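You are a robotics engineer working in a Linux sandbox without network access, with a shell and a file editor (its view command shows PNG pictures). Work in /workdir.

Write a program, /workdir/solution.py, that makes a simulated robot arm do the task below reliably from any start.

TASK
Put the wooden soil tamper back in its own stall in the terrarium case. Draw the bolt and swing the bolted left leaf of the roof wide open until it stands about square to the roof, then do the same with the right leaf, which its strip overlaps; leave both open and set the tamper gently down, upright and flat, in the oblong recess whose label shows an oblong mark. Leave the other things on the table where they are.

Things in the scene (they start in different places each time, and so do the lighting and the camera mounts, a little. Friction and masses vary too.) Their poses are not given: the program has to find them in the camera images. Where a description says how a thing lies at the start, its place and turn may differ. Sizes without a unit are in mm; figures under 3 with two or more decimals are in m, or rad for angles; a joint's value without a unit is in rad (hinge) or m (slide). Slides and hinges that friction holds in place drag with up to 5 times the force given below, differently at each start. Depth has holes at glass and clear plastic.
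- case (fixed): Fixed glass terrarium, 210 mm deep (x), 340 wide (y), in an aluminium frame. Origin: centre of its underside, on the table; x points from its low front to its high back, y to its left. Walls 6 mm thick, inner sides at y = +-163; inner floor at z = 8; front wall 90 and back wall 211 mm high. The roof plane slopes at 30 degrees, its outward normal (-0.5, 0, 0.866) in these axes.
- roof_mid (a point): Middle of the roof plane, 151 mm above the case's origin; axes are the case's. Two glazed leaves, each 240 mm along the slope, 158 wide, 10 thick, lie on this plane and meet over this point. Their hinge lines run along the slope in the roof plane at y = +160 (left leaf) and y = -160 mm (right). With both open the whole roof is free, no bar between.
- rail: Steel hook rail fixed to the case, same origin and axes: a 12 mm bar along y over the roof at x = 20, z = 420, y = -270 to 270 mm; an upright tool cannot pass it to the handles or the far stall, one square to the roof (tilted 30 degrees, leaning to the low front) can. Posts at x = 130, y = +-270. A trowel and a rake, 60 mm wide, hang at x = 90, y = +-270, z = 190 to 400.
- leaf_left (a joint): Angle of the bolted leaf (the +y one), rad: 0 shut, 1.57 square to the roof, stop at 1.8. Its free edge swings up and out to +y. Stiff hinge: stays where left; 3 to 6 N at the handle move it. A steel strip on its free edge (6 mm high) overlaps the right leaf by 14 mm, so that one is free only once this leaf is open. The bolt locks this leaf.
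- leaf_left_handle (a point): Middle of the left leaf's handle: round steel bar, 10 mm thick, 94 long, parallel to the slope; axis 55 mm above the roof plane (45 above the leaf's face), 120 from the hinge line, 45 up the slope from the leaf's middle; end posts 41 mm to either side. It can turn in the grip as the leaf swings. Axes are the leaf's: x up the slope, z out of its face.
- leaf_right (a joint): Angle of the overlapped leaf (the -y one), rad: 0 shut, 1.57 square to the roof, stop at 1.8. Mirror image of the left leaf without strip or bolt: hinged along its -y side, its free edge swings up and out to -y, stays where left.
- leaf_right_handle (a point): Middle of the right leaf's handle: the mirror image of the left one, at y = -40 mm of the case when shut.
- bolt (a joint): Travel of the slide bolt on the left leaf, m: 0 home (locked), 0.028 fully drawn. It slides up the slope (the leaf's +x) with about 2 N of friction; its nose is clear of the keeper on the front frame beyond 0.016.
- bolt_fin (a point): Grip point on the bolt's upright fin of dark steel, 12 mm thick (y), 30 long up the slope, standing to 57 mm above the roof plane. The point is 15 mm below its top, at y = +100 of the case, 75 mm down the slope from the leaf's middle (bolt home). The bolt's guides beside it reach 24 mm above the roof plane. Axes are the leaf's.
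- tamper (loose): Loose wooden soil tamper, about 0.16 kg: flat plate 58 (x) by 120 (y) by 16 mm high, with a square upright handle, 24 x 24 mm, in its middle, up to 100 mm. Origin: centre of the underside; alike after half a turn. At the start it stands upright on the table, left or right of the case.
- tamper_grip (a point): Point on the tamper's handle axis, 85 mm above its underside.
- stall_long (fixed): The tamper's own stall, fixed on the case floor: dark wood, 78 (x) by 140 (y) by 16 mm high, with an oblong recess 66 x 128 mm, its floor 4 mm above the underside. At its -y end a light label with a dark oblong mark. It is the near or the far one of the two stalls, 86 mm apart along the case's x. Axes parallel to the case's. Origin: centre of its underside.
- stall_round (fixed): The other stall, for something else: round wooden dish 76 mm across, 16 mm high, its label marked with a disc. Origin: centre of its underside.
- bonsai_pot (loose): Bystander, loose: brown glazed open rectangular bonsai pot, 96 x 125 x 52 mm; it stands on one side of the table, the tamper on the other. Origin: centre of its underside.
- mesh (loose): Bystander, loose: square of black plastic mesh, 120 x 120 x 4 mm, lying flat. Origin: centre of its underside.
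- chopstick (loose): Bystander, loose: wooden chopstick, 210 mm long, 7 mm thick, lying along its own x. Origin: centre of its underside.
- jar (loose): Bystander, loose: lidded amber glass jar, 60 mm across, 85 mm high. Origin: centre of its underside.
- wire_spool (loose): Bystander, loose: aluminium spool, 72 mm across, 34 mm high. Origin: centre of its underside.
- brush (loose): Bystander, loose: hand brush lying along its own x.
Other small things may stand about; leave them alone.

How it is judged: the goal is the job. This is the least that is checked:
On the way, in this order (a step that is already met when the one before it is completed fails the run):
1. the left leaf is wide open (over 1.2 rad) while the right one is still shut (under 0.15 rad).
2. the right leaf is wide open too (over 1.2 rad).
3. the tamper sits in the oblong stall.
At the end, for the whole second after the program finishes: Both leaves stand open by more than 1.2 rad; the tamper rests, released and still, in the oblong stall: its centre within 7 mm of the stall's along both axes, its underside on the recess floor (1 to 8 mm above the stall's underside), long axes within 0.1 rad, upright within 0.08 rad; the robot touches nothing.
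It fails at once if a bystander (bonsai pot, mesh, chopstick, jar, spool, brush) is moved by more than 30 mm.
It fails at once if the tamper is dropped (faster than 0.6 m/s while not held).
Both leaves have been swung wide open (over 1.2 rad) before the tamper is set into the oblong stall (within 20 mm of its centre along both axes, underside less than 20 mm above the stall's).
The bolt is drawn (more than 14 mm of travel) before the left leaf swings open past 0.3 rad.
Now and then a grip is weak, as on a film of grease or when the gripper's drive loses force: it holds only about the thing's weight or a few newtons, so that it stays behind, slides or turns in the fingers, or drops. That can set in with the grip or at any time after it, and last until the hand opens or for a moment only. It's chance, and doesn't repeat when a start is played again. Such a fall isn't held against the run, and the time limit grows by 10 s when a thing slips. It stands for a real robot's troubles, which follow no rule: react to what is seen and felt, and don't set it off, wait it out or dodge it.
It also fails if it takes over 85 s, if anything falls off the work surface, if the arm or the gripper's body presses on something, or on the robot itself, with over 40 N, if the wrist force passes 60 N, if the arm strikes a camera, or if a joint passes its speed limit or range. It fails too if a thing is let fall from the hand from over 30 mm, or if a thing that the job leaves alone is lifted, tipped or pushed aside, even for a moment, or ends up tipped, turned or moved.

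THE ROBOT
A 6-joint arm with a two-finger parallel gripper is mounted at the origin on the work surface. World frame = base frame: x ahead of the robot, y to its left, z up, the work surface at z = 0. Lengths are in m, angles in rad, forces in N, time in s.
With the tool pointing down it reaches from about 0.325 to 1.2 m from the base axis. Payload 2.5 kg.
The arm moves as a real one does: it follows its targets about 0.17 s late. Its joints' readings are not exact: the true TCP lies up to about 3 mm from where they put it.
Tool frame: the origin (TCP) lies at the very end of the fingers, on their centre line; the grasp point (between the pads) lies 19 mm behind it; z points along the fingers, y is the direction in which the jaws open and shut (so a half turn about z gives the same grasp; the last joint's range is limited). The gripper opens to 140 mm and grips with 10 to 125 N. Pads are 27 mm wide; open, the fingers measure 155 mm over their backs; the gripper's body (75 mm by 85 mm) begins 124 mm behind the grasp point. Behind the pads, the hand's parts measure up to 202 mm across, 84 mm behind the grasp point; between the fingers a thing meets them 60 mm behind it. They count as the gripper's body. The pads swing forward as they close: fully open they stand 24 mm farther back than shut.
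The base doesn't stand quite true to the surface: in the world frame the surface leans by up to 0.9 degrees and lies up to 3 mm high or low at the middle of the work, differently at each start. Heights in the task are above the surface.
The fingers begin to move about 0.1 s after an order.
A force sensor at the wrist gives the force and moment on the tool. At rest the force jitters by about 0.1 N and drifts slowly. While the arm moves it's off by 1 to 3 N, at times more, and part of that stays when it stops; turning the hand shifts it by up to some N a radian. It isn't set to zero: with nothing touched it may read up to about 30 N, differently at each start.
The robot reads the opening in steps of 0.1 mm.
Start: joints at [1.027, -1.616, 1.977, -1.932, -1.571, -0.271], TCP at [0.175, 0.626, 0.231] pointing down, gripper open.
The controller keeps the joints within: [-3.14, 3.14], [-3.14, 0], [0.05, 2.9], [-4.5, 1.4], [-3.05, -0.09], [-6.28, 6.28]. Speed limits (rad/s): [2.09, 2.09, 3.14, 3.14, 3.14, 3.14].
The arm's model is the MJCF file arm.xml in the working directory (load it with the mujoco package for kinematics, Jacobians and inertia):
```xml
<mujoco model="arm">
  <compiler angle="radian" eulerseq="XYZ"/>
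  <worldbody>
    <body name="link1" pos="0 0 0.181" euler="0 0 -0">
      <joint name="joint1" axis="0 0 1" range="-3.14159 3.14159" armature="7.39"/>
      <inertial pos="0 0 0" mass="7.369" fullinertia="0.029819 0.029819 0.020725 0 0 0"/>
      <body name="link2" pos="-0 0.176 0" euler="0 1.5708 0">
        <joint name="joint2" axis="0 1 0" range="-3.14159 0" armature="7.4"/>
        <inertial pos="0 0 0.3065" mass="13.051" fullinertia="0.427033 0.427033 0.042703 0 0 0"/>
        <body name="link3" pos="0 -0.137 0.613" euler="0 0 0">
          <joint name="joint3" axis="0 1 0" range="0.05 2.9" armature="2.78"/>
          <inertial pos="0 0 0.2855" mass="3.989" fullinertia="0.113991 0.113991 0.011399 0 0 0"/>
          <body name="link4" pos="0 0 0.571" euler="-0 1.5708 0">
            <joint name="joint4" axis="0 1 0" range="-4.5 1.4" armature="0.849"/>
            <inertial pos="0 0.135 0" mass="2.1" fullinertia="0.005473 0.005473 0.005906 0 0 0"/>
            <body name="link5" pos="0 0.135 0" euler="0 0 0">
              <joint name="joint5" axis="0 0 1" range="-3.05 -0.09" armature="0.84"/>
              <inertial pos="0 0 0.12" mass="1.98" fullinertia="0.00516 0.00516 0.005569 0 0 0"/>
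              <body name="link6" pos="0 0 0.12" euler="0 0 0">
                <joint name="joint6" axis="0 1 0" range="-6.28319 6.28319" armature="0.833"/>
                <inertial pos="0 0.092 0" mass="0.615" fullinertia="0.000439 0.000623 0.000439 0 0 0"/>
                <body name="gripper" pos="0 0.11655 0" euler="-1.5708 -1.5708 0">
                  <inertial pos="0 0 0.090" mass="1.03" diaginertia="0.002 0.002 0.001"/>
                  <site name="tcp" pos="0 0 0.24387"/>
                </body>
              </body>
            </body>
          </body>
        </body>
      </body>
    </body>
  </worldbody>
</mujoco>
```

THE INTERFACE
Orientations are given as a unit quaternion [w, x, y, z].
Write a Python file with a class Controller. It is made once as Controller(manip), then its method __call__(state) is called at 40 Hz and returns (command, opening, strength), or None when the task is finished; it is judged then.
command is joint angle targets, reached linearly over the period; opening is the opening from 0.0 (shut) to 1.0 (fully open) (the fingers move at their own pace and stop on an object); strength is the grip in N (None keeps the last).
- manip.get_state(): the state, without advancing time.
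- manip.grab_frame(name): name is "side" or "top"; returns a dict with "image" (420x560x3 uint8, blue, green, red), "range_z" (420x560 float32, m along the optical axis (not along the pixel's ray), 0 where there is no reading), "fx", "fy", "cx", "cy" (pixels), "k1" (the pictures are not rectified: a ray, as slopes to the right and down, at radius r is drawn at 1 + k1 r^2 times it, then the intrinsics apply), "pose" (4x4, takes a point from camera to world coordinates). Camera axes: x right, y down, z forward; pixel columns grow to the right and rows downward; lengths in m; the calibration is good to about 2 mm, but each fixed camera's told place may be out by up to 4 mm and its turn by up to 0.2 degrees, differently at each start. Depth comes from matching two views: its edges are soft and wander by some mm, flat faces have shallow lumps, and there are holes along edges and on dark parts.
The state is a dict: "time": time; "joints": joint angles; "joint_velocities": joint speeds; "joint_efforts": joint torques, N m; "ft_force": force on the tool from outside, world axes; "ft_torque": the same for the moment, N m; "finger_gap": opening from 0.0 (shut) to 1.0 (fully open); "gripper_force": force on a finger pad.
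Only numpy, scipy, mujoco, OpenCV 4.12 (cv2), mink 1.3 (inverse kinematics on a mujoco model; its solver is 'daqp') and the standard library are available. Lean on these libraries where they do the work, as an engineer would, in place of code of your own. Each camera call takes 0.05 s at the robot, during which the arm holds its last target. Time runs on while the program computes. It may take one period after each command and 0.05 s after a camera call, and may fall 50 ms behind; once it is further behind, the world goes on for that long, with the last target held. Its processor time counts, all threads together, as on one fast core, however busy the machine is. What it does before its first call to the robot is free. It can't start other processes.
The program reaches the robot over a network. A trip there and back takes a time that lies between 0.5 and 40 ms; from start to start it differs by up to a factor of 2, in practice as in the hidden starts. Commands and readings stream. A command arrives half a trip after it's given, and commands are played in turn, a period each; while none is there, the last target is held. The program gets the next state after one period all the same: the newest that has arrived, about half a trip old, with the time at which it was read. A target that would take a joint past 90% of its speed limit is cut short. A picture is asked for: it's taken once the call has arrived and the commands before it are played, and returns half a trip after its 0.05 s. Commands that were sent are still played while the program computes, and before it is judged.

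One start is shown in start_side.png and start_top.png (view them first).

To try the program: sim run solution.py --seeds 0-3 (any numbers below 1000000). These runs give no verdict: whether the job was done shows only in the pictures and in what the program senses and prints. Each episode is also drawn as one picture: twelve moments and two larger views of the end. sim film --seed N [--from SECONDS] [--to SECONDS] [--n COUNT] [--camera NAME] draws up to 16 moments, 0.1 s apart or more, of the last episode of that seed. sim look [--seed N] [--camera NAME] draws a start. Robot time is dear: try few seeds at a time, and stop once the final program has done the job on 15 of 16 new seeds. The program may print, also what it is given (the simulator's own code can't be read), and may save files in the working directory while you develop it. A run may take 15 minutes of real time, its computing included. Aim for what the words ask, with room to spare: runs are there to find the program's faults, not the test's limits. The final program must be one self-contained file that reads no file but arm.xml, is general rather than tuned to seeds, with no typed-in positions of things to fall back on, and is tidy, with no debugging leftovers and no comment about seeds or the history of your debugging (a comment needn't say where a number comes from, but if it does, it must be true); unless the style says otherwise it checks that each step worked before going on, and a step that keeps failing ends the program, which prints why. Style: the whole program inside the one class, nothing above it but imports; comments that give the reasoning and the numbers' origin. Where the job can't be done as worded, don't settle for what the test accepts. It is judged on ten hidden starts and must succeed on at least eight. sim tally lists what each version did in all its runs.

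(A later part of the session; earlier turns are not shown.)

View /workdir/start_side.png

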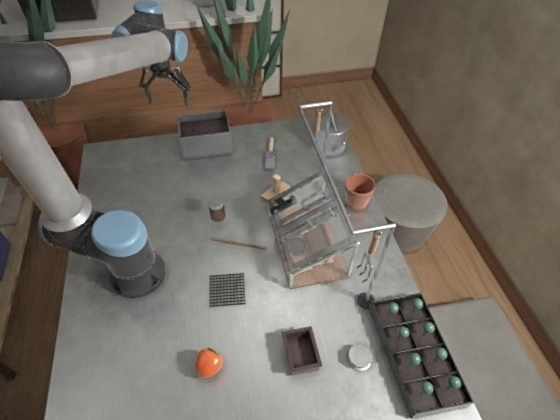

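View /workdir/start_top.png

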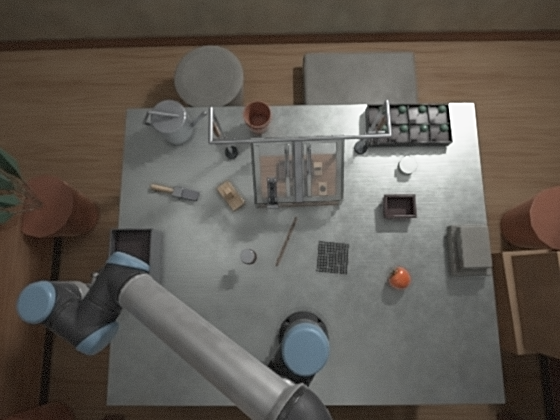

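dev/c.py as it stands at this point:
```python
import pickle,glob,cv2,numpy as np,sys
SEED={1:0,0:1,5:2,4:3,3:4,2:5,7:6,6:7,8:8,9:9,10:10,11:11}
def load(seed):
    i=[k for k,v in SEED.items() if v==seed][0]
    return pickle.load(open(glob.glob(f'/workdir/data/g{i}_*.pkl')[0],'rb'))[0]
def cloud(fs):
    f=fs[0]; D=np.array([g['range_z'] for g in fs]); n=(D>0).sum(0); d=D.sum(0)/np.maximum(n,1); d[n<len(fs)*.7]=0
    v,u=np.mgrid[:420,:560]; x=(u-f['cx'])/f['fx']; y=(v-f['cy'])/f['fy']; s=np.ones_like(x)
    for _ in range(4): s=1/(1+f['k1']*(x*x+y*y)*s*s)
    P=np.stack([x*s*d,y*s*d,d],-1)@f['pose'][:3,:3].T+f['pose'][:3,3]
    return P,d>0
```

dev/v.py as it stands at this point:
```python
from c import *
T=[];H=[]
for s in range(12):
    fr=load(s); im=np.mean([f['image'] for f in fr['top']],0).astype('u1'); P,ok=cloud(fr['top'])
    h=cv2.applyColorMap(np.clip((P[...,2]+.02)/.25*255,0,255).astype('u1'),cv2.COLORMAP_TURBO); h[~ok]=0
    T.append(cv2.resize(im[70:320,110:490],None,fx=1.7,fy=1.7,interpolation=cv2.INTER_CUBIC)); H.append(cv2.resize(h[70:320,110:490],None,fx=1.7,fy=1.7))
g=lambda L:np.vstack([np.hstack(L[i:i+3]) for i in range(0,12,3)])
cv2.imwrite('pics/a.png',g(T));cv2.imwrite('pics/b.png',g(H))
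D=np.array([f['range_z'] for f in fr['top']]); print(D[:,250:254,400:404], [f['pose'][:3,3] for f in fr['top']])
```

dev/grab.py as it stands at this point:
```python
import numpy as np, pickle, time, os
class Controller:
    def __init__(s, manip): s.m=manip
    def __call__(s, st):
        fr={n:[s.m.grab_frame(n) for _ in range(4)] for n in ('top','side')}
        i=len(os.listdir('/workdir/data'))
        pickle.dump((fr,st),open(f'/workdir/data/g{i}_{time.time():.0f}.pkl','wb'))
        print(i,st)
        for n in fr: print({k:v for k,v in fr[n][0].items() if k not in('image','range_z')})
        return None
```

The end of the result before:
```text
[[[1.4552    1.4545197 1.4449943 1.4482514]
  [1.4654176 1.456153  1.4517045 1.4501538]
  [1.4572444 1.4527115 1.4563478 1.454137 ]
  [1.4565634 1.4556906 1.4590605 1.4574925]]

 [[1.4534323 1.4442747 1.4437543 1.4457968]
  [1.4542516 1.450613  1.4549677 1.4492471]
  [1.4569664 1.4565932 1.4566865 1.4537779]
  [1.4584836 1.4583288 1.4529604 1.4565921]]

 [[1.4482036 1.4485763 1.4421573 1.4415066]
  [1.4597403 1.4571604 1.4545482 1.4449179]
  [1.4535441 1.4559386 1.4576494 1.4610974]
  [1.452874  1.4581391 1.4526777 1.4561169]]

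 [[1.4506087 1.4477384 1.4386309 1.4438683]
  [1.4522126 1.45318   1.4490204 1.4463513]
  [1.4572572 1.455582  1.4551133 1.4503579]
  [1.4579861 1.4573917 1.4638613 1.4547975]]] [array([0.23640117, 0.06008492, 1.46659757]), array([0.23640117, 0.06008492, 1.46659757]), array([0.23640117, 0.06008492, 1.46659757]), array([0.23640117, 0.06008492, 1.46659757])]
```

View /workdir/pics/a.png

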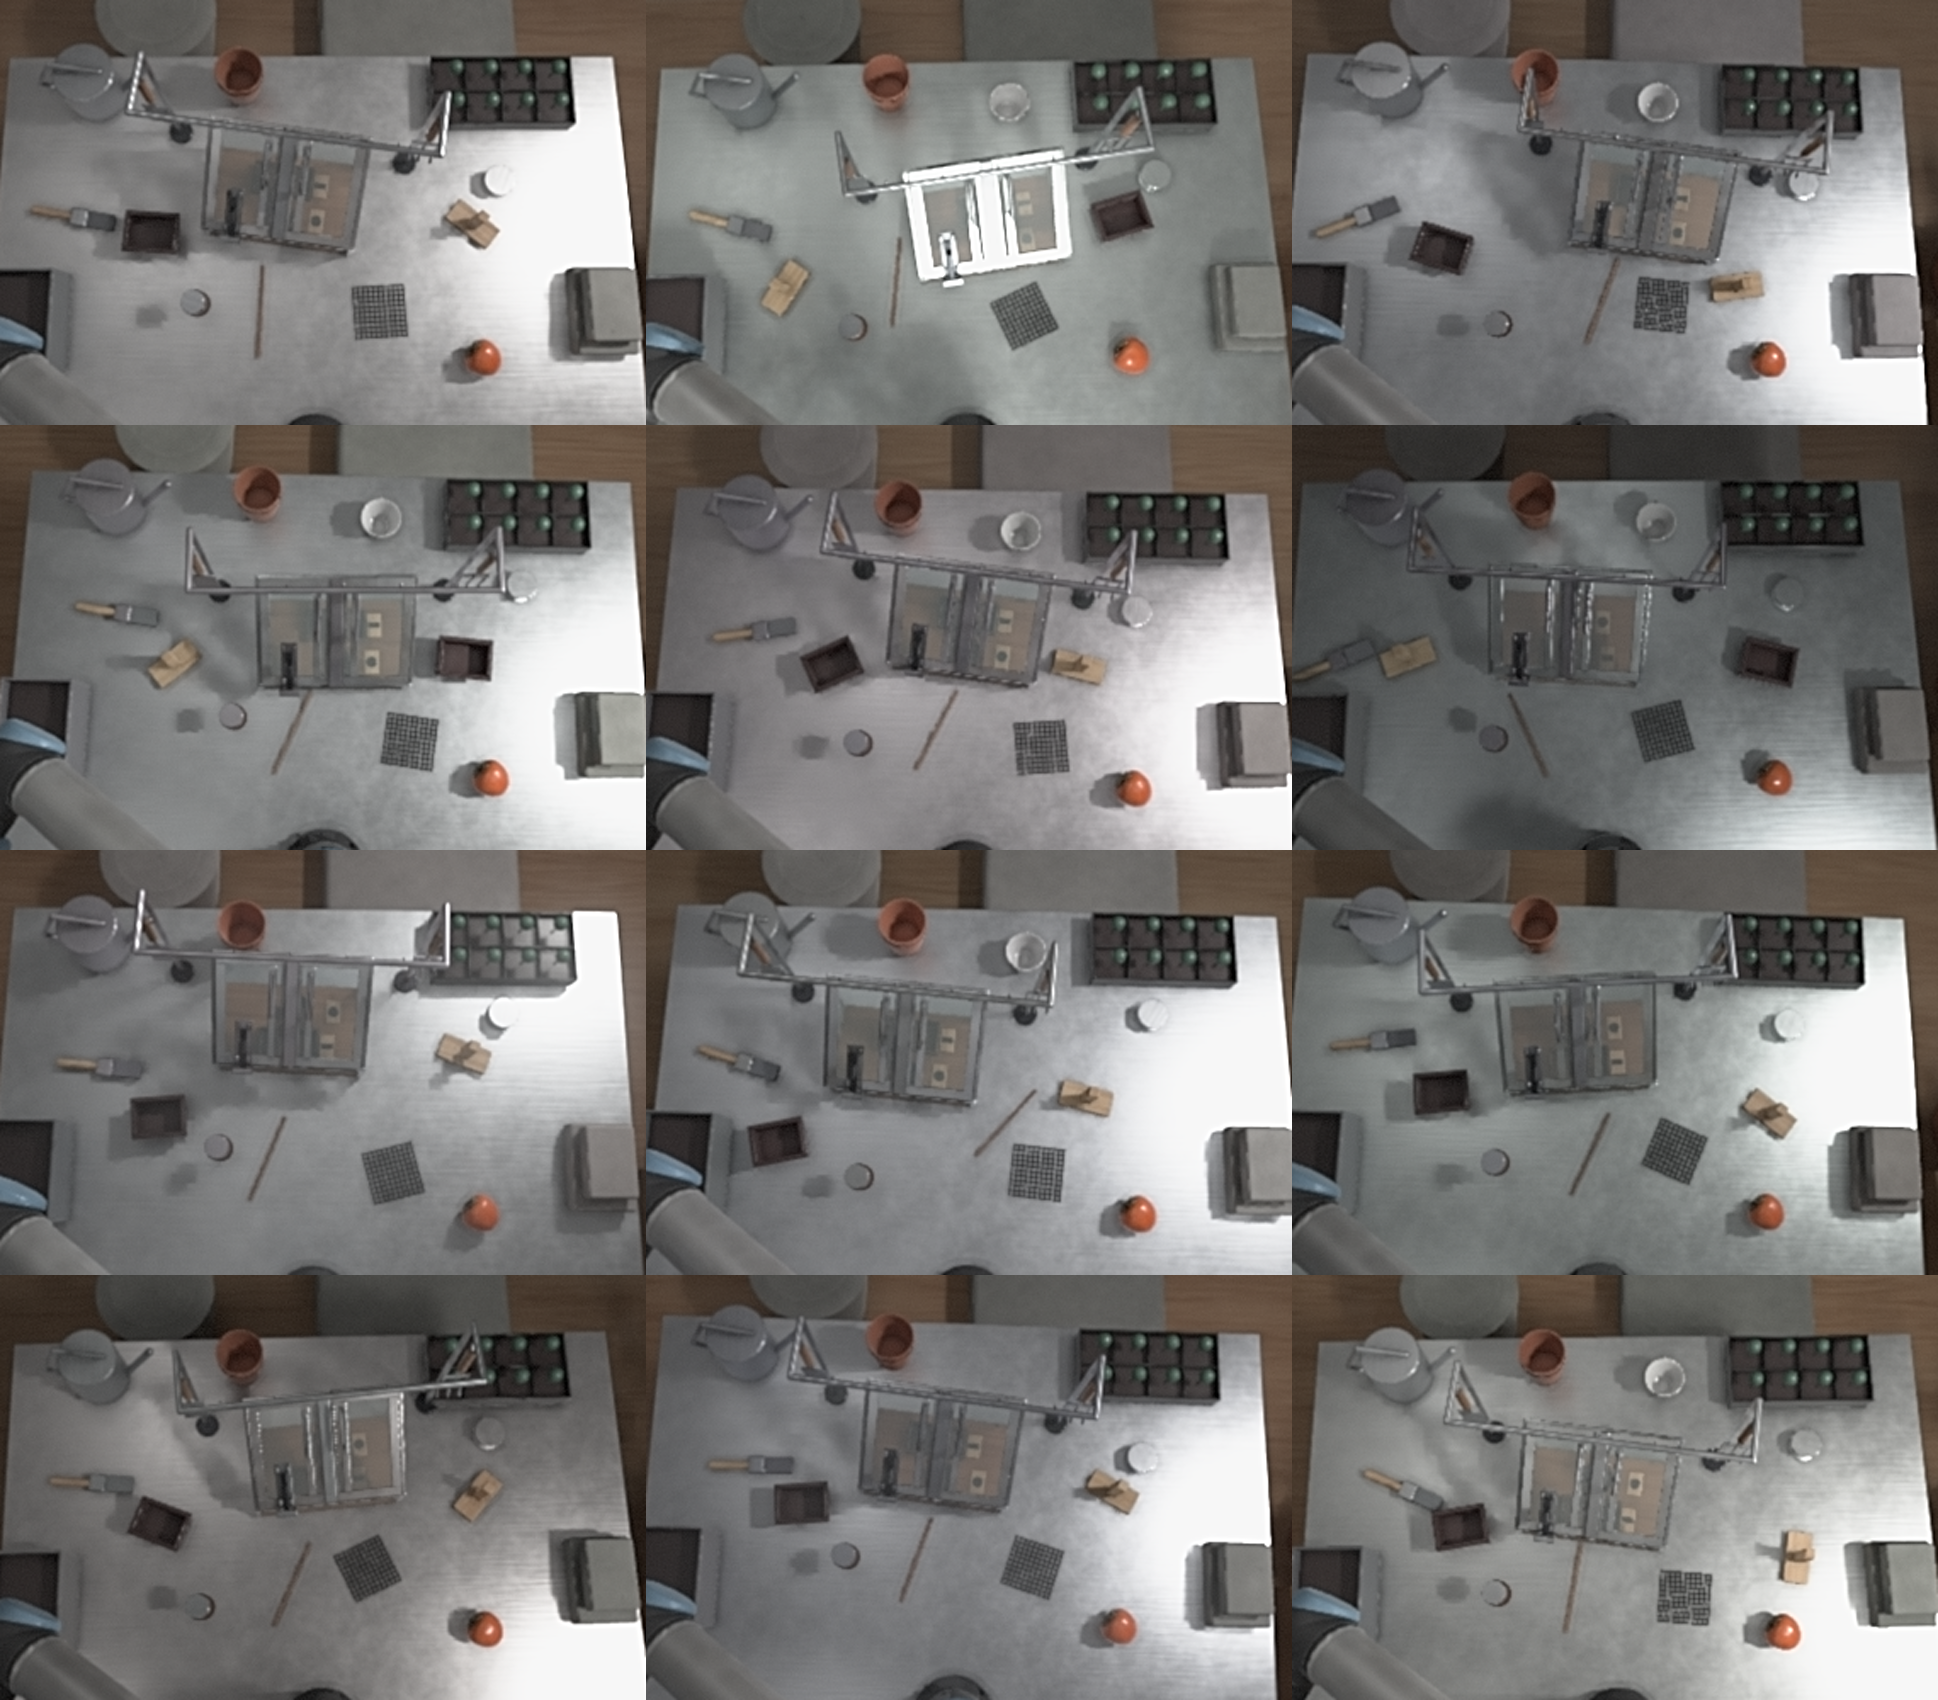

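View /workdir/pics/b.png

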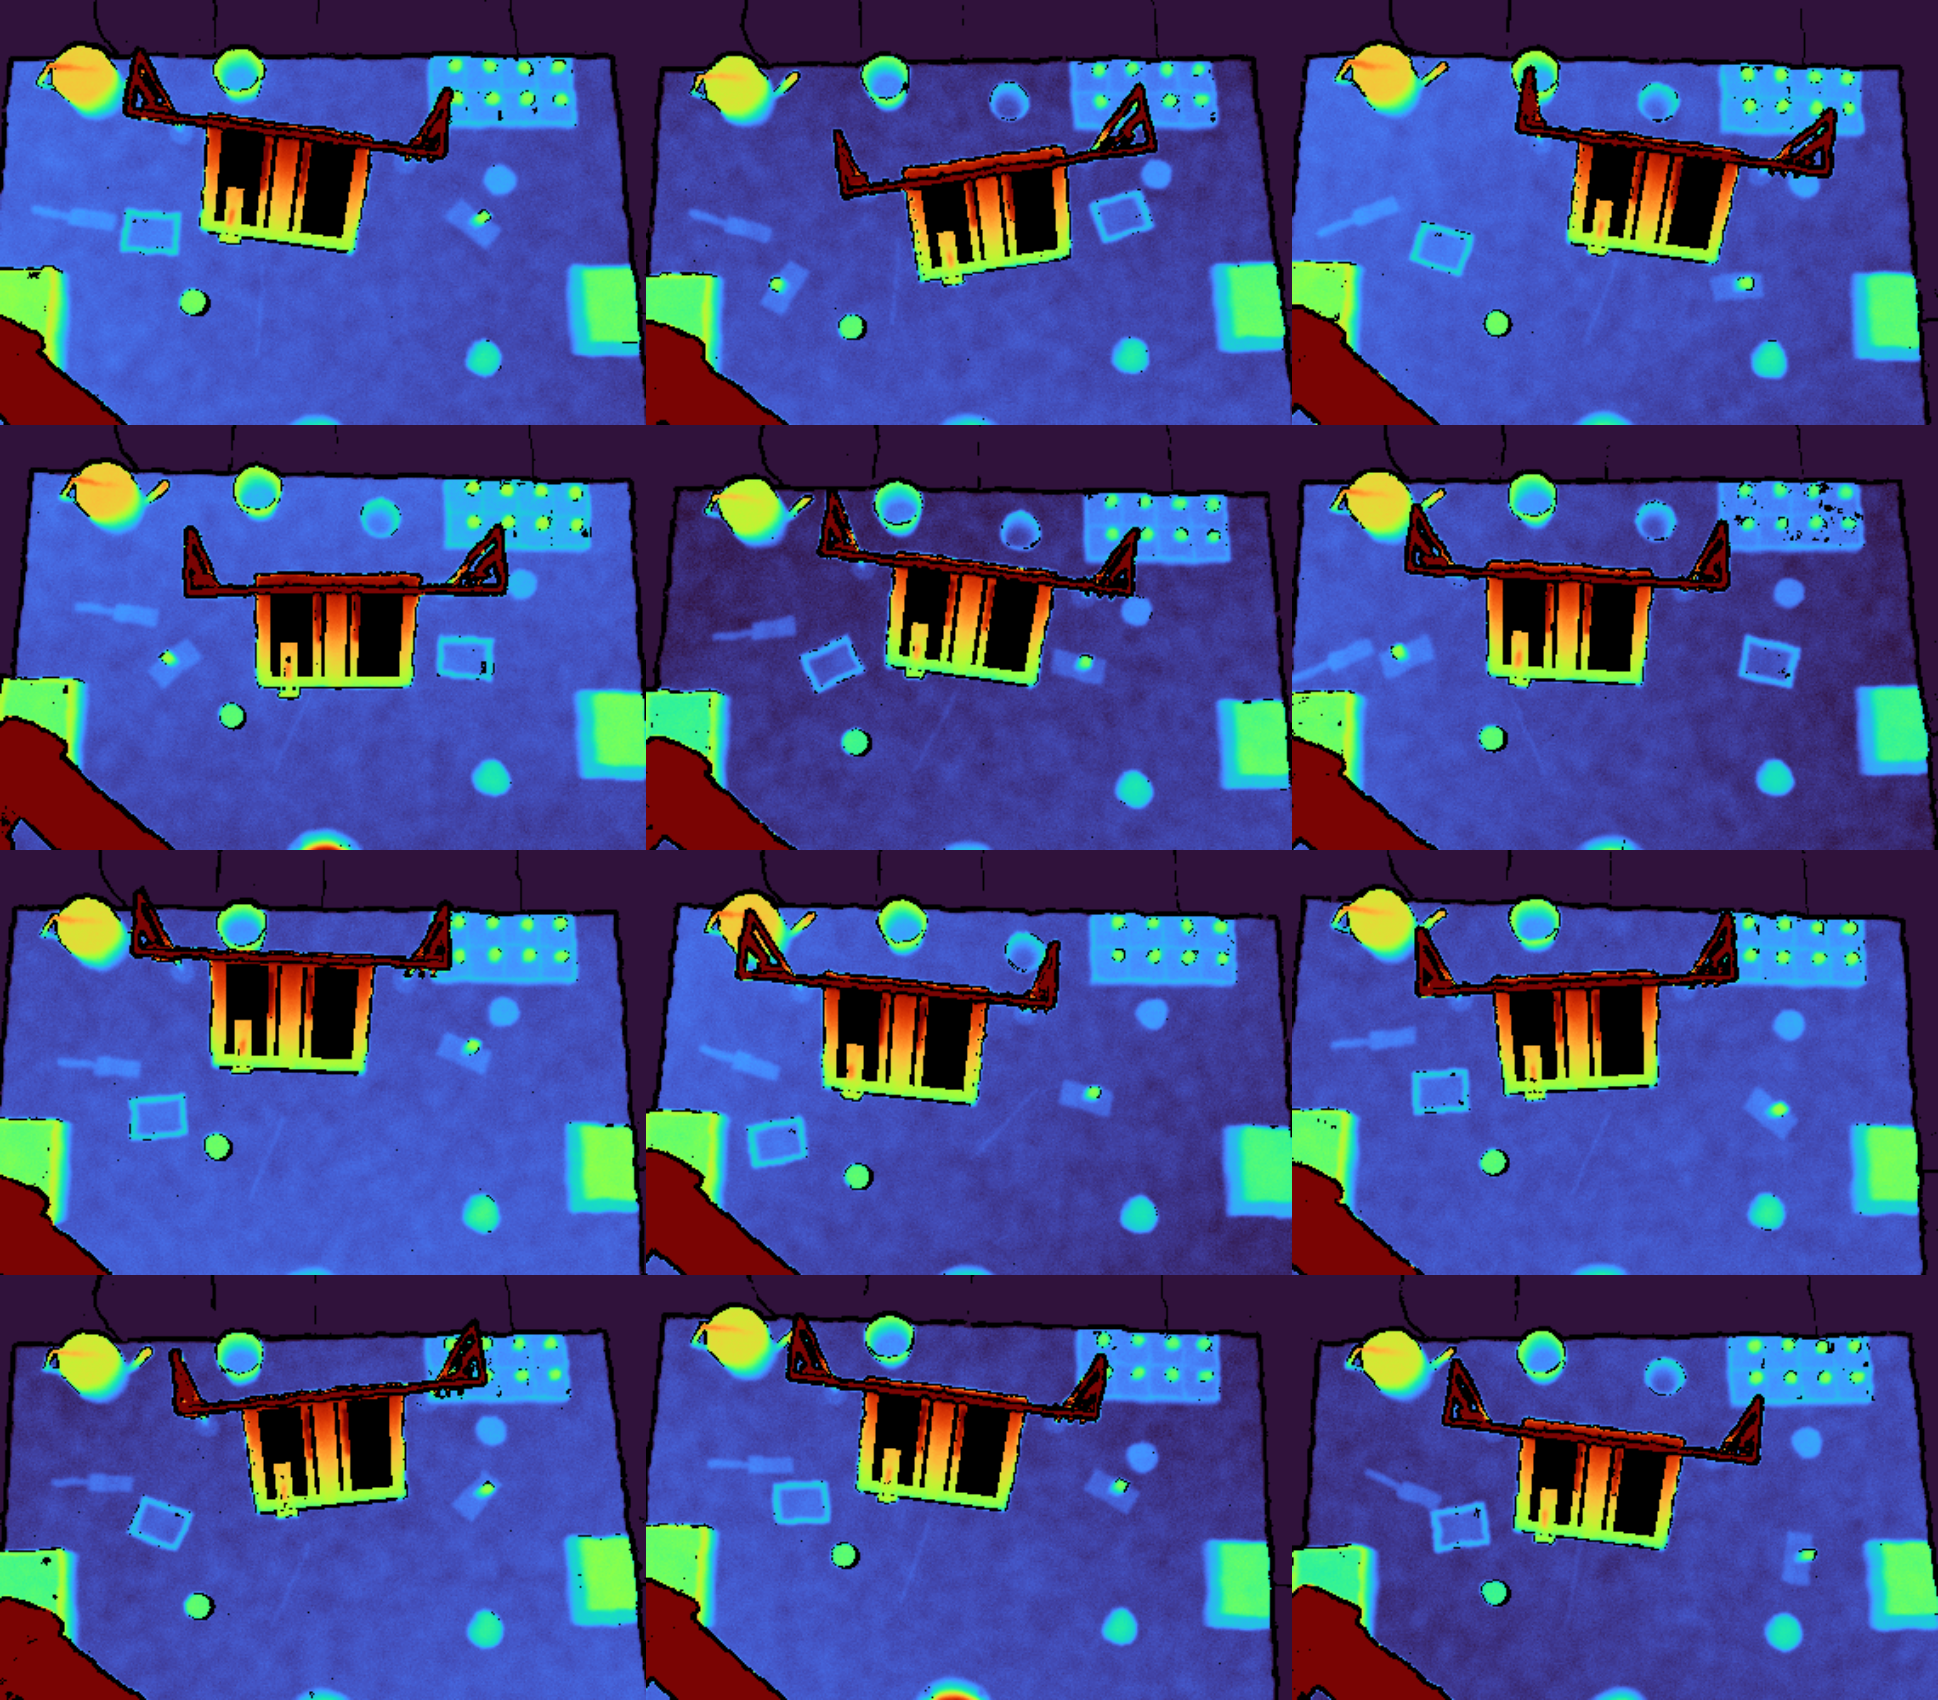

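```bash
cd /workdir; cat > dev/v.py <<'E'
from c import *
np.set_printoptions(precision=4,suppress=True)
def plane(P):
    Q=P[(abs(P[:,2])<.03)&(P[:,0]>.15)&(P[:,0]<.85)&(abs(P[:,1])<.6)]; k=np.ones(len(Q),bool)
    A=np.c_[Q[:,:2],np.ones(len(Q))]
    for t in(.012,.008,.005,.004,.004):
        c=np.linalg.lstsq(A[k],Q[k,2],rcond=None)[0]; k=abs(A@c-Q[:,2])<t
    return c
acc={'top':[],'side':[]}
for s in range(12):
    fr=load(s)
    for cam in('top','side'):
        P,ok=cloud(fr[cam]); P=P[ok]; c=plane(P)
        z=np.array([-c[0],-c[1],1]);z/=np.linalg.norm(z); x=np.array([1,0,c[0]]);x/=np.linalg.norm(x);R=np.c_[x,np.cross(z,x),z]
        Q=(P-[0,0,c[2]])@R
        if cam=='top':
            r=Q[(abs(Q[:,2]-.42)<.02)&(Q[:,0]>.4)&(Q[:,0]<.9)&(abs(Q[:,1])<.18)]
            k=np.ones(len(r),bool)
            for t in(.02,.01,.01): l=np.polyfit(r[k,1],r[k,0],1);k=abs(np.polyval(l,r[:,1])-r[:,0])<t
            yaw=-np.arctan(l[0]); Rz=np.array([[np.cos(yaw),-np.sin(yaw),0],[np.sin(yaw),np.cos(yaw),0],[0,0,1]])
            x0=np.median((r[k]@Rz)[:,0])-.02
            C=Q@Rz-[x0,0,0]; n=(C-[0,0,.151])@[-.5,0,.866]; k=(abs(n-.01)<.012)&(abs(C[:,0])<.09)&(abs(C[:,1])<.35)
            y0=np.mean(np.percentile(C[k,1],[2,98]))
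        C=Q@Rz-[x0,y0,0]; acc[cam].append(C[(abs(C[:,0])<.2)&(abs(C[:,1])<.32)&(C[:,2]>.03)])
        print(s,cam,c,c@[.6,0,1],Rz@[x0,y0,0],round(yaw,3))
out=[]
for cam in acc:
    C=np.vstack(acc[cam]); s=(C-[0,0,.151])@[.866,0,.5]; n=(C-[0,0,.151])@[-.5,0,.866]
    im=np.zeros((640,1300,3),'u1'); col=cv2.applyColorMap(np.clip((n+.02)/.09*255,0,255).astype('u1'),cv2.COLORMAP_TURBO)[:,0]
    u=(650-C[:,1]*2000).astype(int);v=(360-s*2000).astype(int);k=(v>=0)&(v<640)
    for y in range(-300,301,20): cv2.line(im,(650-2*y,0),(650-2*y,640),(50,50,50) if y%100 else (120,120,120))
    for y in range(-200,201,20): cv2.line(im,(0,360-2*y),(1300,360-2*y),(50,50,50) if y%100 else (120,120,120))
    im[v[k],u[k]]=col[k]
    i2=np.zeros((640,700,3),'u1')
    for y in range(-300,301,20): cv2.line(i2,(350-2*y,0),(350-2*y,640),(50,50,50) if y%100 else (120,120,120))
    for y in range(-200,301,20): cv2.line(i2,(0,500-2*y),(1300,500-2*y),(50,50,50) if y%100 else (120,120,120))
    u=(350+s*2000).astype(int);v=(500-n*2000).astype(int);k=(v>=0)&(v<640)&(u>=0)&(u<700)&(abs(C[:,1])<.18)
    col=cv2.applyColorMap(np.clip((C[:,1]+.18)/.36*255,0,255).astype('u1'),cv2.COLORMAP_TURBO)[:,0];i2[v[k],u[k]]=col[k]
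    out.append(np.hstack([im,i2]))
cv2.imwrite('pics/a.png',np.vstack(out))
E
python dev/v.py
```

View /workdir/pics/a.png

```text
0 top [-0.0003  0.0098  0.0043] 0.004119604500541899 [0.5885 0.0681 0.    ] -0.144
0 side [-0.004   0.0095  0.0056] 0.0032277571375839893 [0.5885 0.0681 0.    ] -0.144
1 top [-0.0134  0.0031  0.0038] -0.00423999960122854 [ 0.5193 -0.0489  0.    ] 0.131
1 side [-0.014  -0.0018  0.0031] -0.005364095272647515 [ 0.5193 -0.0489  0.    ] 0.131
2 top [0.0056 0.0102 0.0006] 0.003912844140830167 [ 0.5667 -0.0901  0.    ] -0.178
2 side [ 0.0065  0.0108 -0.0122] -0.008246105598312556 [ 0.5667 -0.0901  0.    ] -0.178
3 top [ 0.014   0.002  -0.0028] 0.005656541937792168 [ 0.5201 -0.0132  0.    ] 0.023
3 side [ 0.0155  0.0006 -0.0131] -0.003735961932288305 [ 0.5201 -0.0132  0.    ] 0.023
4 top [-0.0094 -0.003  -0.0035] -0.009082518977739028 [0.5733 0.0061 0.    ] -0.12
4 side [-0.0096 -0.0018  0.0058] 6.634452783157909e-05 [0.5733 0.0061 0.    ] -0.12
5 top [-0.0009  0.0136 -0.0033] -0.0038496615790303826 [0.547  0.0893 0.    ] -0.056
5 side [-0.      0.0135 -0.0008] -0.0008778967541554583 [0.547  0.0893 0.    ] -0.056
6 top [-0.0105 -0.0007  0.0088] 0.0024822060511994976 [0.6424 0.0547 0.    ] -0.024
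6 side [-0.0094  0.001   0.0044] -0.0011892200692000992 [0.6424 0.0547 0.    ] -0.024
7 top [ 0.0092  0.0111 -0.005 ] 0.0004801001965808512 [0.5687 0.1483 0.    ] 0.03
7 side [ 0.0062  0.0114 -0.004 ] -0.0003023683400221601 [0.5687 0.1483 0.    ] 0.03
8 top [-0.0048 -0.0007  0.0035] 0.0005886332676177755 [0.5885 0.0621 0.    ] 0.094
8 side [-0.0064 -0.0035  0.003 ] -0.0008847954314407853 [0.5885 0.0621 0.    ] 0.094
9 top [-0.0088 -0.0053  0.0037] -0.001561372773918661 [ 0.6208 -0.0193  0.    ] 0.079
9 side [-0.0117 -0.0033  0.0055] -0.001562227004677983 [ 0.6208 -0.0193  0.    ] 0.079
10 top [-0.0101  0.0081  0.0029] -0.00312844199237538 [0.6005 0.0496 0.    ] -0.104
10 side [-0.0129  0.0075  0.0072] -0.0005267663518232248 [0.6005 0.0496 0.    ] -0.104
11 top [ 0.0039 -0.0055 -0.0061] -0.0037734961719857606 [0.5299 0.0454 0.    ] -0.132
11 side [ 0.0055 -0.0041 -0.0001] 0.0031951820859502976 [0.5299 0.0454 0.    ] -0.132
```

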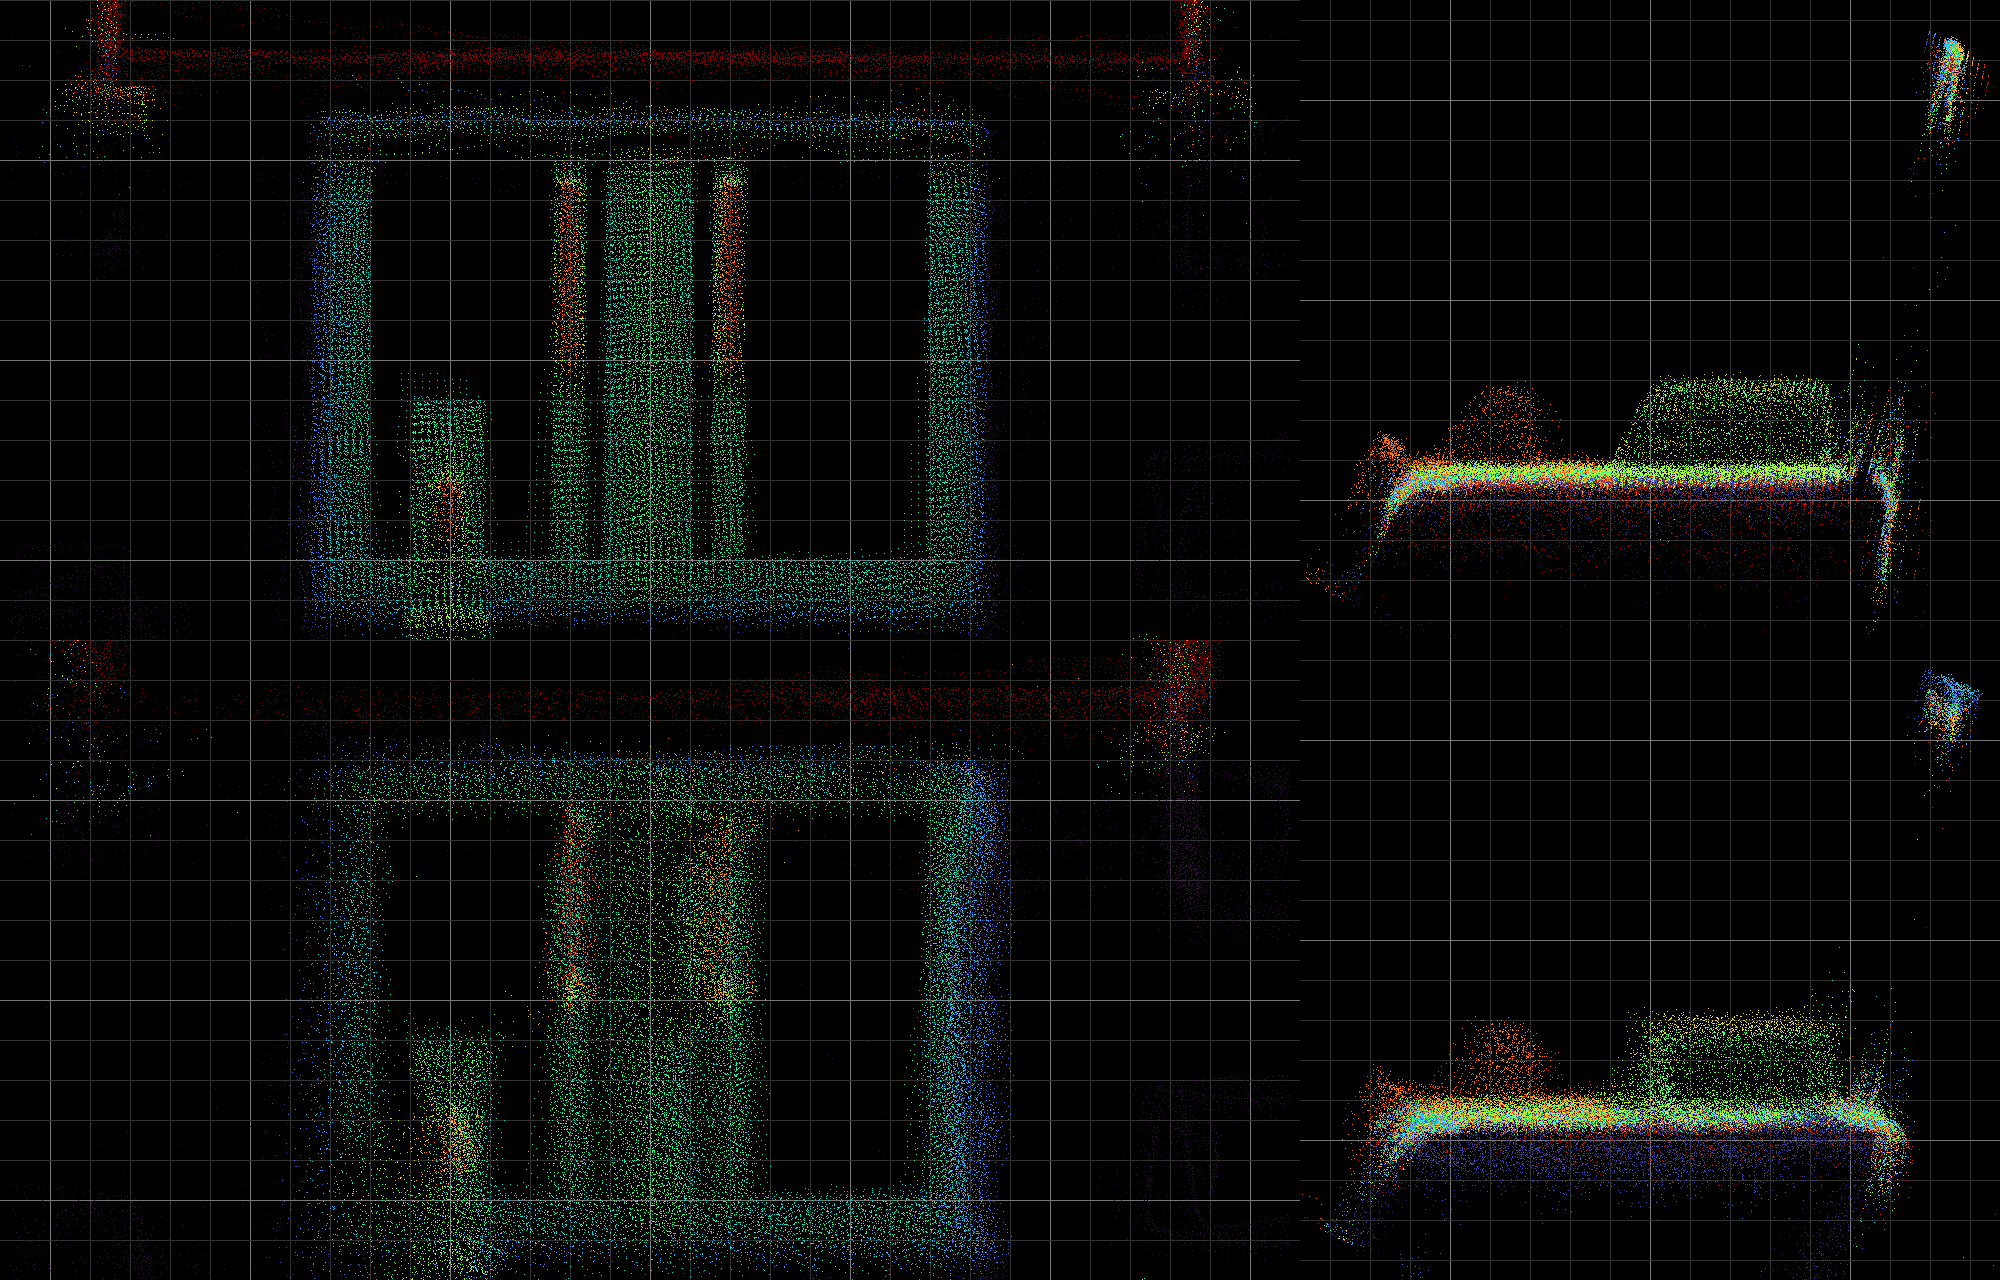

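```bash
cd /workdir; cat > solution.py <<'E'
import cv2
import mink
import mujoco
import numpy as np
from scipy import ndimage, optimize
from scipy.spatial.transform import Rotation, Slerp


class Controller:
    DT = 0.025
    JAW = 0.140
    PAD = 0.019
    SLOPE = np.radians(30)
    JOINT_SPEED = 0.6 * np.array([2.09, 2.09, 3.14, 3.14, 3.14, 3.14])

    def __init__(self, manip):
        self.manip = manip
        self.model = mujoco.MjModel.from_xml_path("arm.xml")
        self.data = mujoco.MjData(self.model)
        self.solver = mink.Configuration(self.model)
        self.task = mink.FrameTask("tcp", "site", position_cost=1.0, orientation_cost=0.3)
        self.limits = [mink.ConfigurationLimit(self.model)]
        self.state = manip.get_state()
        self.q = np.array(self.state["joints"])
        self.target = self.fk(self.q)
        self.gap, self.grip = self.JAW, 40.0
        self.zero = np.zeros(6)
        self.job = self.run()

    def __call__(self, state):
        self.state = state
        try:
            next(self.job)
        except StopIteration:
            return None
        except RuntimeError as error:
            print(f"Stopped at {state['time']:.1f} s: {error}")
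            return None
        return self.q.copy(), self.gap / self.JAW, self.grip

    @staticmethod
    def frame(x=0.0, y=0.0, z=0.0, rx=0.0, ry=0.0, rz=0.0):
        pose = np.eye(4)
        pose[:3, :3] = Rotation.from_euler("xyz", [rx, ry, rz]).as_matrix()
        pose[:3, 3] = x, y, z
        return pose

    @staticmethod
    def local(pose, points):
        return (points - pose[:3, 3]) @ pose[:3, :3]

    @staticmethod
    def shifted(pose, step):
        pose = pose.copy()
        pose[:3, 3] += step
        return pose

    def roof(self, case=None):
        return (self.case if case is None else case) @ self.frame(z=0.151, ry=-self.SLOPE)

    def tool(self, base):
        return base @ self.frame(z=-self.PAD, rx=np.pi)

    def on_roof(self, s, y, n, roll=0.0):
        return self.tool(self.roof() @ self.frame(s, y, n, rx=roll))

    def fk(self, q):
        self.data.qpos[:] = q
        mujoco.mj_kinematics(self.model, self.data)
        pose = np.eye(4)
        pose[:3, :3] = self.data.site("tcp").xmat.reshape(3, 3)
        pose[:3, 3] = self.data.site("tcp").xpos
        return pose

    def ik(self, pose, q):
        self.solver.update(q)
        self.task.set_target(mink.SE3.from_matrix(pose))
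        for _ in range(20):
            step = mink.solve_ik(self.solver, [self.task], 1.0, "daqp", damping=1e-6, limits=self.limits)
            self.solver.integrate_inplace(step, 1.0)
            if np.abs(self.task.compute_error(self.solver)).max() < 5e-5:
                return self.solver.q.copy()
        raise RuntimeError("a pose is out of the arm's reach")

    def tcp(self):
        return self.fk(self.state["joints"])[:3, 3]

    def force(self):
        return self.state["ft_force"] - self.zero[:3]

    def felt_gap(self):
        return self.state["finger_gap"] * self.JAW

    def aim(self, pose):
        self.q, self.target = self.ik(pose, self.q), pose

    def wait(self, seconds):
        for _ in range(round(seconds / self.DT)):
            yield

    def settle(self):
        yield from self.wait(0.2)
        for _ in range(40):
            if np.abs(self.state["joint_velocities"]).max() < 0.01:
                break
            yield
        readings = []
        for _ in range(4):
            readings.append(np.r_[self.state["ft_force"], self.state["ft_torque"]])
            yield
        self.zero = np.mean(readings, axis=0)

    def jaws(self, gap, grip):
        self.gap, self.grip = gap, grip
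        yield from self.wait(0.2)
        seen = []
        while len(seen) < 80 and (len(seen) < 5 or np.ptp(seen[-5:]) > 0.0003):
            seen.append(self.felt_gap())
            yield

    def plan(self, poses, speed, q=None):
        q = self.q if q is None else q
        start, path, times = self.fk(q), [q], [0.0]
        for end in poses:
            turn = Rotation.from_matrix([start[:3, :3], end[:3, :3]])
            line, angle = end[:3, 3] - start[:3, 3], (turn[0].inv() * turn[1]).magnitude()
            count = int(max(np.linalg.norm(line) / 0.02, angle / 0.1)) + 1
            shares = np.arange(1, count + 1) / count
            for share, rotation in zip(shares, Slerp([0, 1], turn)(shares).as_matrix()):
                pose = self.shifted(start, share * line)
                pose[:3, :3] = rotation
                path.append(self.ik(pose, path[-1]))
                times.append(times[-1] + max(np.linalg.norm(line) / count / speed, 1e-4,
                                             np.max(np.abs(path[-1] - path[-2]) / self.JOINT_SPEED)))
            start = end
        ticks = np.arange(-7, times[-1] / self.DT + 8) * self.DT
        path = np.array([np.interp(ticks, times, joint) for joint in np.transpose(path)]).T
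        for width in (11, 5):
            path = ndimage.uniform_filter1d(path, width, axis=0, mode="nearest")
        return path

    def move(self, *poses, speed=0.35):
        for self.q in self.plan(poses, speed):
            yield
        self.target = poses[-1]

    def touch(self, direction, reach, limit=5.0, speed=0.012):
        yield from self.settle()
        start = self.target
        for travel in np.arange(0, reach, speed * self.DT):
            self.aim(self.shifted(start, travel * direction))
            yield
            if -self.force() @ direction > limit:
                contact = self.tcp()
                self.aim(self.shifted(start, ((contact - start[:3, 3]) @ direction - 0.0005) * direction))
                return contact
        return None

    def look(self, name, count=3):
        shots = [self.manip.grab_frame(name) for _ in range(count)]
        view = dict(shots[0])
        view["image"] = np.mean([shot["image"] for shot in shots], axis=0, dtype=np.float32)
        depths = np.array([shot["range_z"] for shot in shots])
        hits = (depths > 0).sum(axis=0)
        view["valid"] = hits > count / 2
        row, column = np.indices(hits.shape)
        x, y = (column - view["cx"]) / view["fx"], (row - view["cy"]) / view["fy"]
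        scale = 1.0
        for _ in range(3):
            scale = 1 / (1 + view["k1"] * (x * x + y * y) * scale ** 2)
        view["rays"] = np.dstack([x * scale, y * scale, np.ones_like(x)]) @ view["pose"][:3, :3].T
        view["points"] = view["pose"][:3, 3] + view["rays"] * (depths.sum(axis=0) / np.maximum(hits, 1))[..., None]
        return view

    def on_plane(self, view, mask, pose, height):
        eye, rays = self.local(pose, view["pose"][:3, 3]), view["rays"][mask] @ pose[:3, :3]
        return eye + rays * ((height - eye[2]) / rays[:, 2:])

    def find_table(self, view):
        points = view["points"][::3, ::3][view["valid"][::3, ::3]]
        points = points[np.abs(points[:, 2]) < 0.03]
        basis, near = np.c_[points[:, :2], np.ones(len(points))], slice(None)
        for band in (0.012, 0.008, 0.005, 0.004):
            plane = np.linalg.lstsq(basis[near], points[near, 2], rcond=None)[0]
            near = np.abs(basis @ plane - points[:, 2]) < band
        return self.frame(z=plane[2], rx=plane[1], ry=-plane[0])

    def find_case(self, view, table):
        points = self.local(table, view["points"])
        level = view["valid"] & (np.abs(points[..., 2] - 0.42) < 0.025) & (points[..., 0] > 0.35)
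        spots = self.on_plane(view, level, table, 0.42)[:, :2]
        if len(spots) < 100:
            raise RuntimeError("the rail over the case is not in view")
        lines = cv2.HoughLinesPointSet(spots[:, None].astype(np.float32), 1, 50, 0.3, 1.3, 0.01, -0.8, 0.8, 0.01)
        if lines is None:
            raise RuntimeError("the rail over the case is not in view")
        _, distance, yaw = lines[0, 0]
        case = table @ self.frame(rz=yaw) @ self.frame(distance - 0.02)
        roof = self.local(self.roof(case), view["points"][view["valid"]])
        roof = roof[(np.abs(roof[:, 2] - 0.01) < 0.012) & (np.abs(roof[:, 0]) < 0.09)]
        across = np.sort(roof[:, 1])
        if len(across) < 300:
            raise RuntimeError("no shut roof under the rail")
        first = np.argmax(np.searchsorted(across, across + 0.34) - np.arange(len(across)))
        across = across[first:][across[first:] < across[first] + 0.34]
        case = case @ self.frame(y=np.percentile(across, [3, 97]).mean())
        for band in (0.02, 0.012):
            bar = self.on_plane(view, level, case, 0.42)
            bar = bar[(np.abs(bar[:, 0] - 0.02) < band) & (np.abs(bar[:, 1]) < 0.25)]
            slope, ahead = np.polyfit(bar[:, 1], bar[:, 0], 1)
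            case = case @ self.frame(ahead - 0.02, rz=-slope)
        return case

    def locate_by_touch(self, axis, measured, expected):
        self.case = self.shifted(self.case, (self.local(self.roof(), measured)[axis] - expected) * self.roof()[:3, axis])

    def clasp(self, grip):
        yield from self.settle()
        self.gap, self.grip = 0.0, 10.0
        across, calm = self.target[:3, 1], 0
        for _ in range(100):
            yield
            push = self.force() @ across
            self.aim(self.shifted(self.target, across * np.clip(push * 0.001, -0.012, 0.012) * self.DT))
            calm = calm + 1 if self.felt_gap() < 0.0135 and abs(push) < 1.0 else 0
            if calm > 5:
                break
        self.grip = grip
        yield from self.wait(0.25)
        return self.felt_gap() > 0.006

    def draw_bolt(self):
        up_slope, _, normal = self.roof()[:3, :3].T
        self.gap = 0.0
        yield from self.move(self.on_roof(-0.04, 0.2, 0.19), self.on_roof(-0.075, 0.1, 0.12), self.on_roof(-0.075, 0.1, 0.057 + self.PAD + 0.012))
        contact = yield from self.touch(-normal, 0.026)
        if contact is None:
            raise RuntimeError("did not feel the top of the bolt's fin")
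        self.locate_by_touch(2, contact, 0.057)
        self.gap = 0.04
        yield from self.move(self.on_roof(-0.075, 0.1, 0.060 + self.PAD))
        yield from self.jaws(0.04, 40)
        yield from self.move(self.on_roof(-0.075, 0.1, 0.051), speed=0.1)
        yield from self.clasp(50)
        self.locate_by_touch(1, self.tcp(), 0.1)
        contact = yield from self.touch(up_slope, 0.032, 18.0, 0.02)
        yield from self.jaws(0.03, 40)
        yield from self.move(self.on_roof(-0.088, 0.1, 0.055), speed=0.1)
        yield from self.jaws(0.0, 40)
        contact = yield from self.touch(up_slope, 0.026, 15.0)
        self.locate_by_touch(0, contact, -0.075 + 0.028 - 0.015 - 0.0135)
        yield from self.move(self.on_roof(-0.08, 0.1, 0.065), speed=0.1)

    def at_handle(self, side, angle, back=0.0):
        leaf = self.frame(y=side * 0.16, rx=-side * angle)
        s, y, n, _ = leaf @ [0.045, -side * 0.12, 0.055, 1]
        return self.on_roof(s, y, n, -side * angle / 2) @ self.frame(z=0.005 - back)

    def swing(self, side, start):
        self.gap = 0.04
        yield from self.move(self.at_handle(side, start, 0.05), self.at_handle(side, start), speed=0.2)
        yield from self.clasp(70)
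        give = self.target[:3, 3] - self.at_handle(side, start)[:3, 3]
        count = int((0.6 + 2.0 * (np.pi / 2 - start)) / self.DT)
        for share in (1 - np.cos(np.linspace(0, np.pi, count))) / 2:
            angle = start + share * (np.pi / 2 - start)
            leaf = (self.roof() @ self.frame(rx=-side * angle))[:3, :3]
            for axis in (leaf[:, 0], leaf @ [0, -side * 0.909, 0.417]):
                push = self.force() @ axis
                give += axis * (push - np.clip(push, -3, 3)) * 0.0005 * self.DT
            self.aim(self.shifted(self.at_handle(side, angle), give))
            yield
        yield from self.wait(0.3)
        yield from self.jaws(0.04, 40)
        yield from self.move(self.at_handle(side, np.pi / 2, 0.05), speed=0.2)

    def run(self):
        view = self.look("top")
        self.table = self.find_table(view)
        self.case = self.seen_case = self.find_case(view, self.table)
        yield from self.draw_bolt()
        yield from self.move(self.on_roof(-0.075, 0.1, 0.11))
        yield from self.swing(1, 0.0)
        yield from self.move(self.on_roof(0.045, 0.24, 0.23), self.on_roof(0.045, 0.08, 0.23))
        yield from self.swing(-1, 0.0)
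        yield from self.move(self.on_roof(0.0, -0.35, 0.23))
        yield from self.settle()
        self.look("top"), self.look("side")
E
cat > dev/mk.py <<'E'
# builds dev/t.py = solution + logging subclass
src=open('/workdir/solution.py').read().replace('class Controller:','class Base:')
open('/workdir/dev/t.py','w').write(src+'''
import pickle,time
class Spy:
    def __init__(s,m): s.m=m; s.fr=[]; s.t=0
    def get_state(s): return s.m.get_state()
    def grab_frame(s,n):
        f=s.m.grab_frame(n); s.fr.append((s.t,n,f)); return f
class Controller(Base):
    def __init__(s,m):
        s.log=[]; s.last=None; super().__init__(Spy(m))
    def __call__(s,st):
        s.manip.t=st['time']
        r=super().__call__(st)
        g=s.job; names=[]
        while g is not None and getattr(g,'gi_frame',None): names.append(g.gi_code.co_name); g=g.gi_yieldfrom
        s.log.append(dict(st,q=s.q.copy(),gap=s.gap,grip=s.grip,zero=s.zero.copy(),ph='/'.join(names[1:]),case=getattr(s,'case',None)))
        if r is None or (st['time']>84 and len(s.log)%80==0):
            key='%.4f'%s.manip.fr[0][2]['pose'][0,3]+'_%.4f'%s.manip.fr[0][2]['pose'][1,3]
            pickle.dump(dict(log=s.log,fr=s.manip.fr,**{k:getattr(s,k,None) for k in('case','seen_case','table','stall')}),open('/workdir/data/r_%s.pkl'%key,'wb'))
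            if r is None: print('key',key,'offset',np.round(1000*(s.case[:3,3]-s.seen_case[:3,3]),1))
        return r
''')
E
cat > dev/off.py <<'E'
import sys; sys.path.insert(0,'/workdir')
from c import *
from solution import Controller
np.set_printoptions(precision=4,suppress=True,linewidth=160)
Q0=np.array([1.027,-1.616,1.977,-1.932,-1.571,-0.271])
class Fake:
    def __init__(s,fr=None): s.fr=fr; s.i=0
    def get_state(s): return dict(joints=Q0,time=0)
    def grab_frame(s,n): s.i+=1; return s.fr[n][s.i%len(s.fr[n])]
E
cat > dev/v.py <<'E'
from off import *
import time
for s in range(12):
    c=Controller(Fake(load(s))); t=time.time(); v=c.look('top'); T=c.find_table(v); c.case=C=c.find_case(v,T); t1=time.time()
    p=c.plan([c.on_roof(-0.04,0.2,0.19),c.on_roof(-0.075,0.1,0.12)],.35)
    print(s,C[:3,3],np.arctan2(C[1,0],C[0,0]).round(3),round(t1-t,2),round(time.time()-t1,2),len(p)/40,p[-1])
print(c.fk(Q0))
E
python dev/v.py
```

```text
0 [0.5876 0.0681 0.0048] -0.148 0.09 0.02 2.1 [ 0.0985 -2.0487  2.5306 -2.5633 -1.6845  0.2189]
1 [ 0.5194 -0.0482 -0.0035] 0.138 0.08 0.01 2.4 [-0.8734 -2.6875  2.6345 -1.803  -1.1412 -0.9471]
2 [ 0.5666 -0.0919  0.0027] -0.123 0.07 0.01 2.425 [-0.5213 -2.343   2.6286 -2.3461 -1.3654 -0.3438]
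3 [ 0.5201 -0.0135  0.0045] 0.026 0.07 0.01 2.225 [-0.5211 -2.6146  2.6678 -2.0949 -1.2992 -0.4815]
4 [ 0.5726  0.0058 -0.009 ] -0.125 0.08 0.01 2.2 [-0.1061 -2.1617  2.6006 -2.5239 -1.5837  0.0142]
5 [ 0.5474  0.0887 -0.0026] -0.065 0.07 0.01 1.975 [ 0.0994 -2.1743  2.5948 -2.5097 -1.6409  0.1493]
6 [0.6423 0.0543 0.0021] -0.03 0.06 0.01 2.225 [-0.0294 -1.9936  2.5081 -2.5988 -1.5722  0.0002]
7 [0.5721 0.1546 0.0019] -0.081 0.06 0.01 1.875 [ 0.3095 -1.9902  2.5126 -2.5951 -1.7554  0.3465]
8 [0.5889 0.0635 0.0005] 0.083 0.05 0.01 2.1 [-0.1252 -2.2056  2.5971 -2.4712 -1.4686 -0.1814]
9 [ 0.6192 -0.0193 -0.0018] 0.079 0.06 0.01 2.325 [-0.3775 -2.193   2.5882 -2.4365 -1.3559 -0.4066]
10 [ 0.6004  0.0499 -0.003 ] -0.111 0.06 0.01 2.175 [ 0.0119 -2.051   2.5414 -2.5706 -1.6249  0.1104]
11 [ 0.5302  0.0448 -0.0043] -0.139 0.06 0.01 2.05 [ 0.053  -2.2224  2.6198 -2.4876 -1.6711  0.164 ]
[[ 0.2694  0.963   0.0003  0.1753]
 [ 0.963  -0.2694  0.0001  0.6262]
 [ 0.0001  0.0003 -1.      0.2313]
 [ 0.      0.      0.      1.    ]]
```

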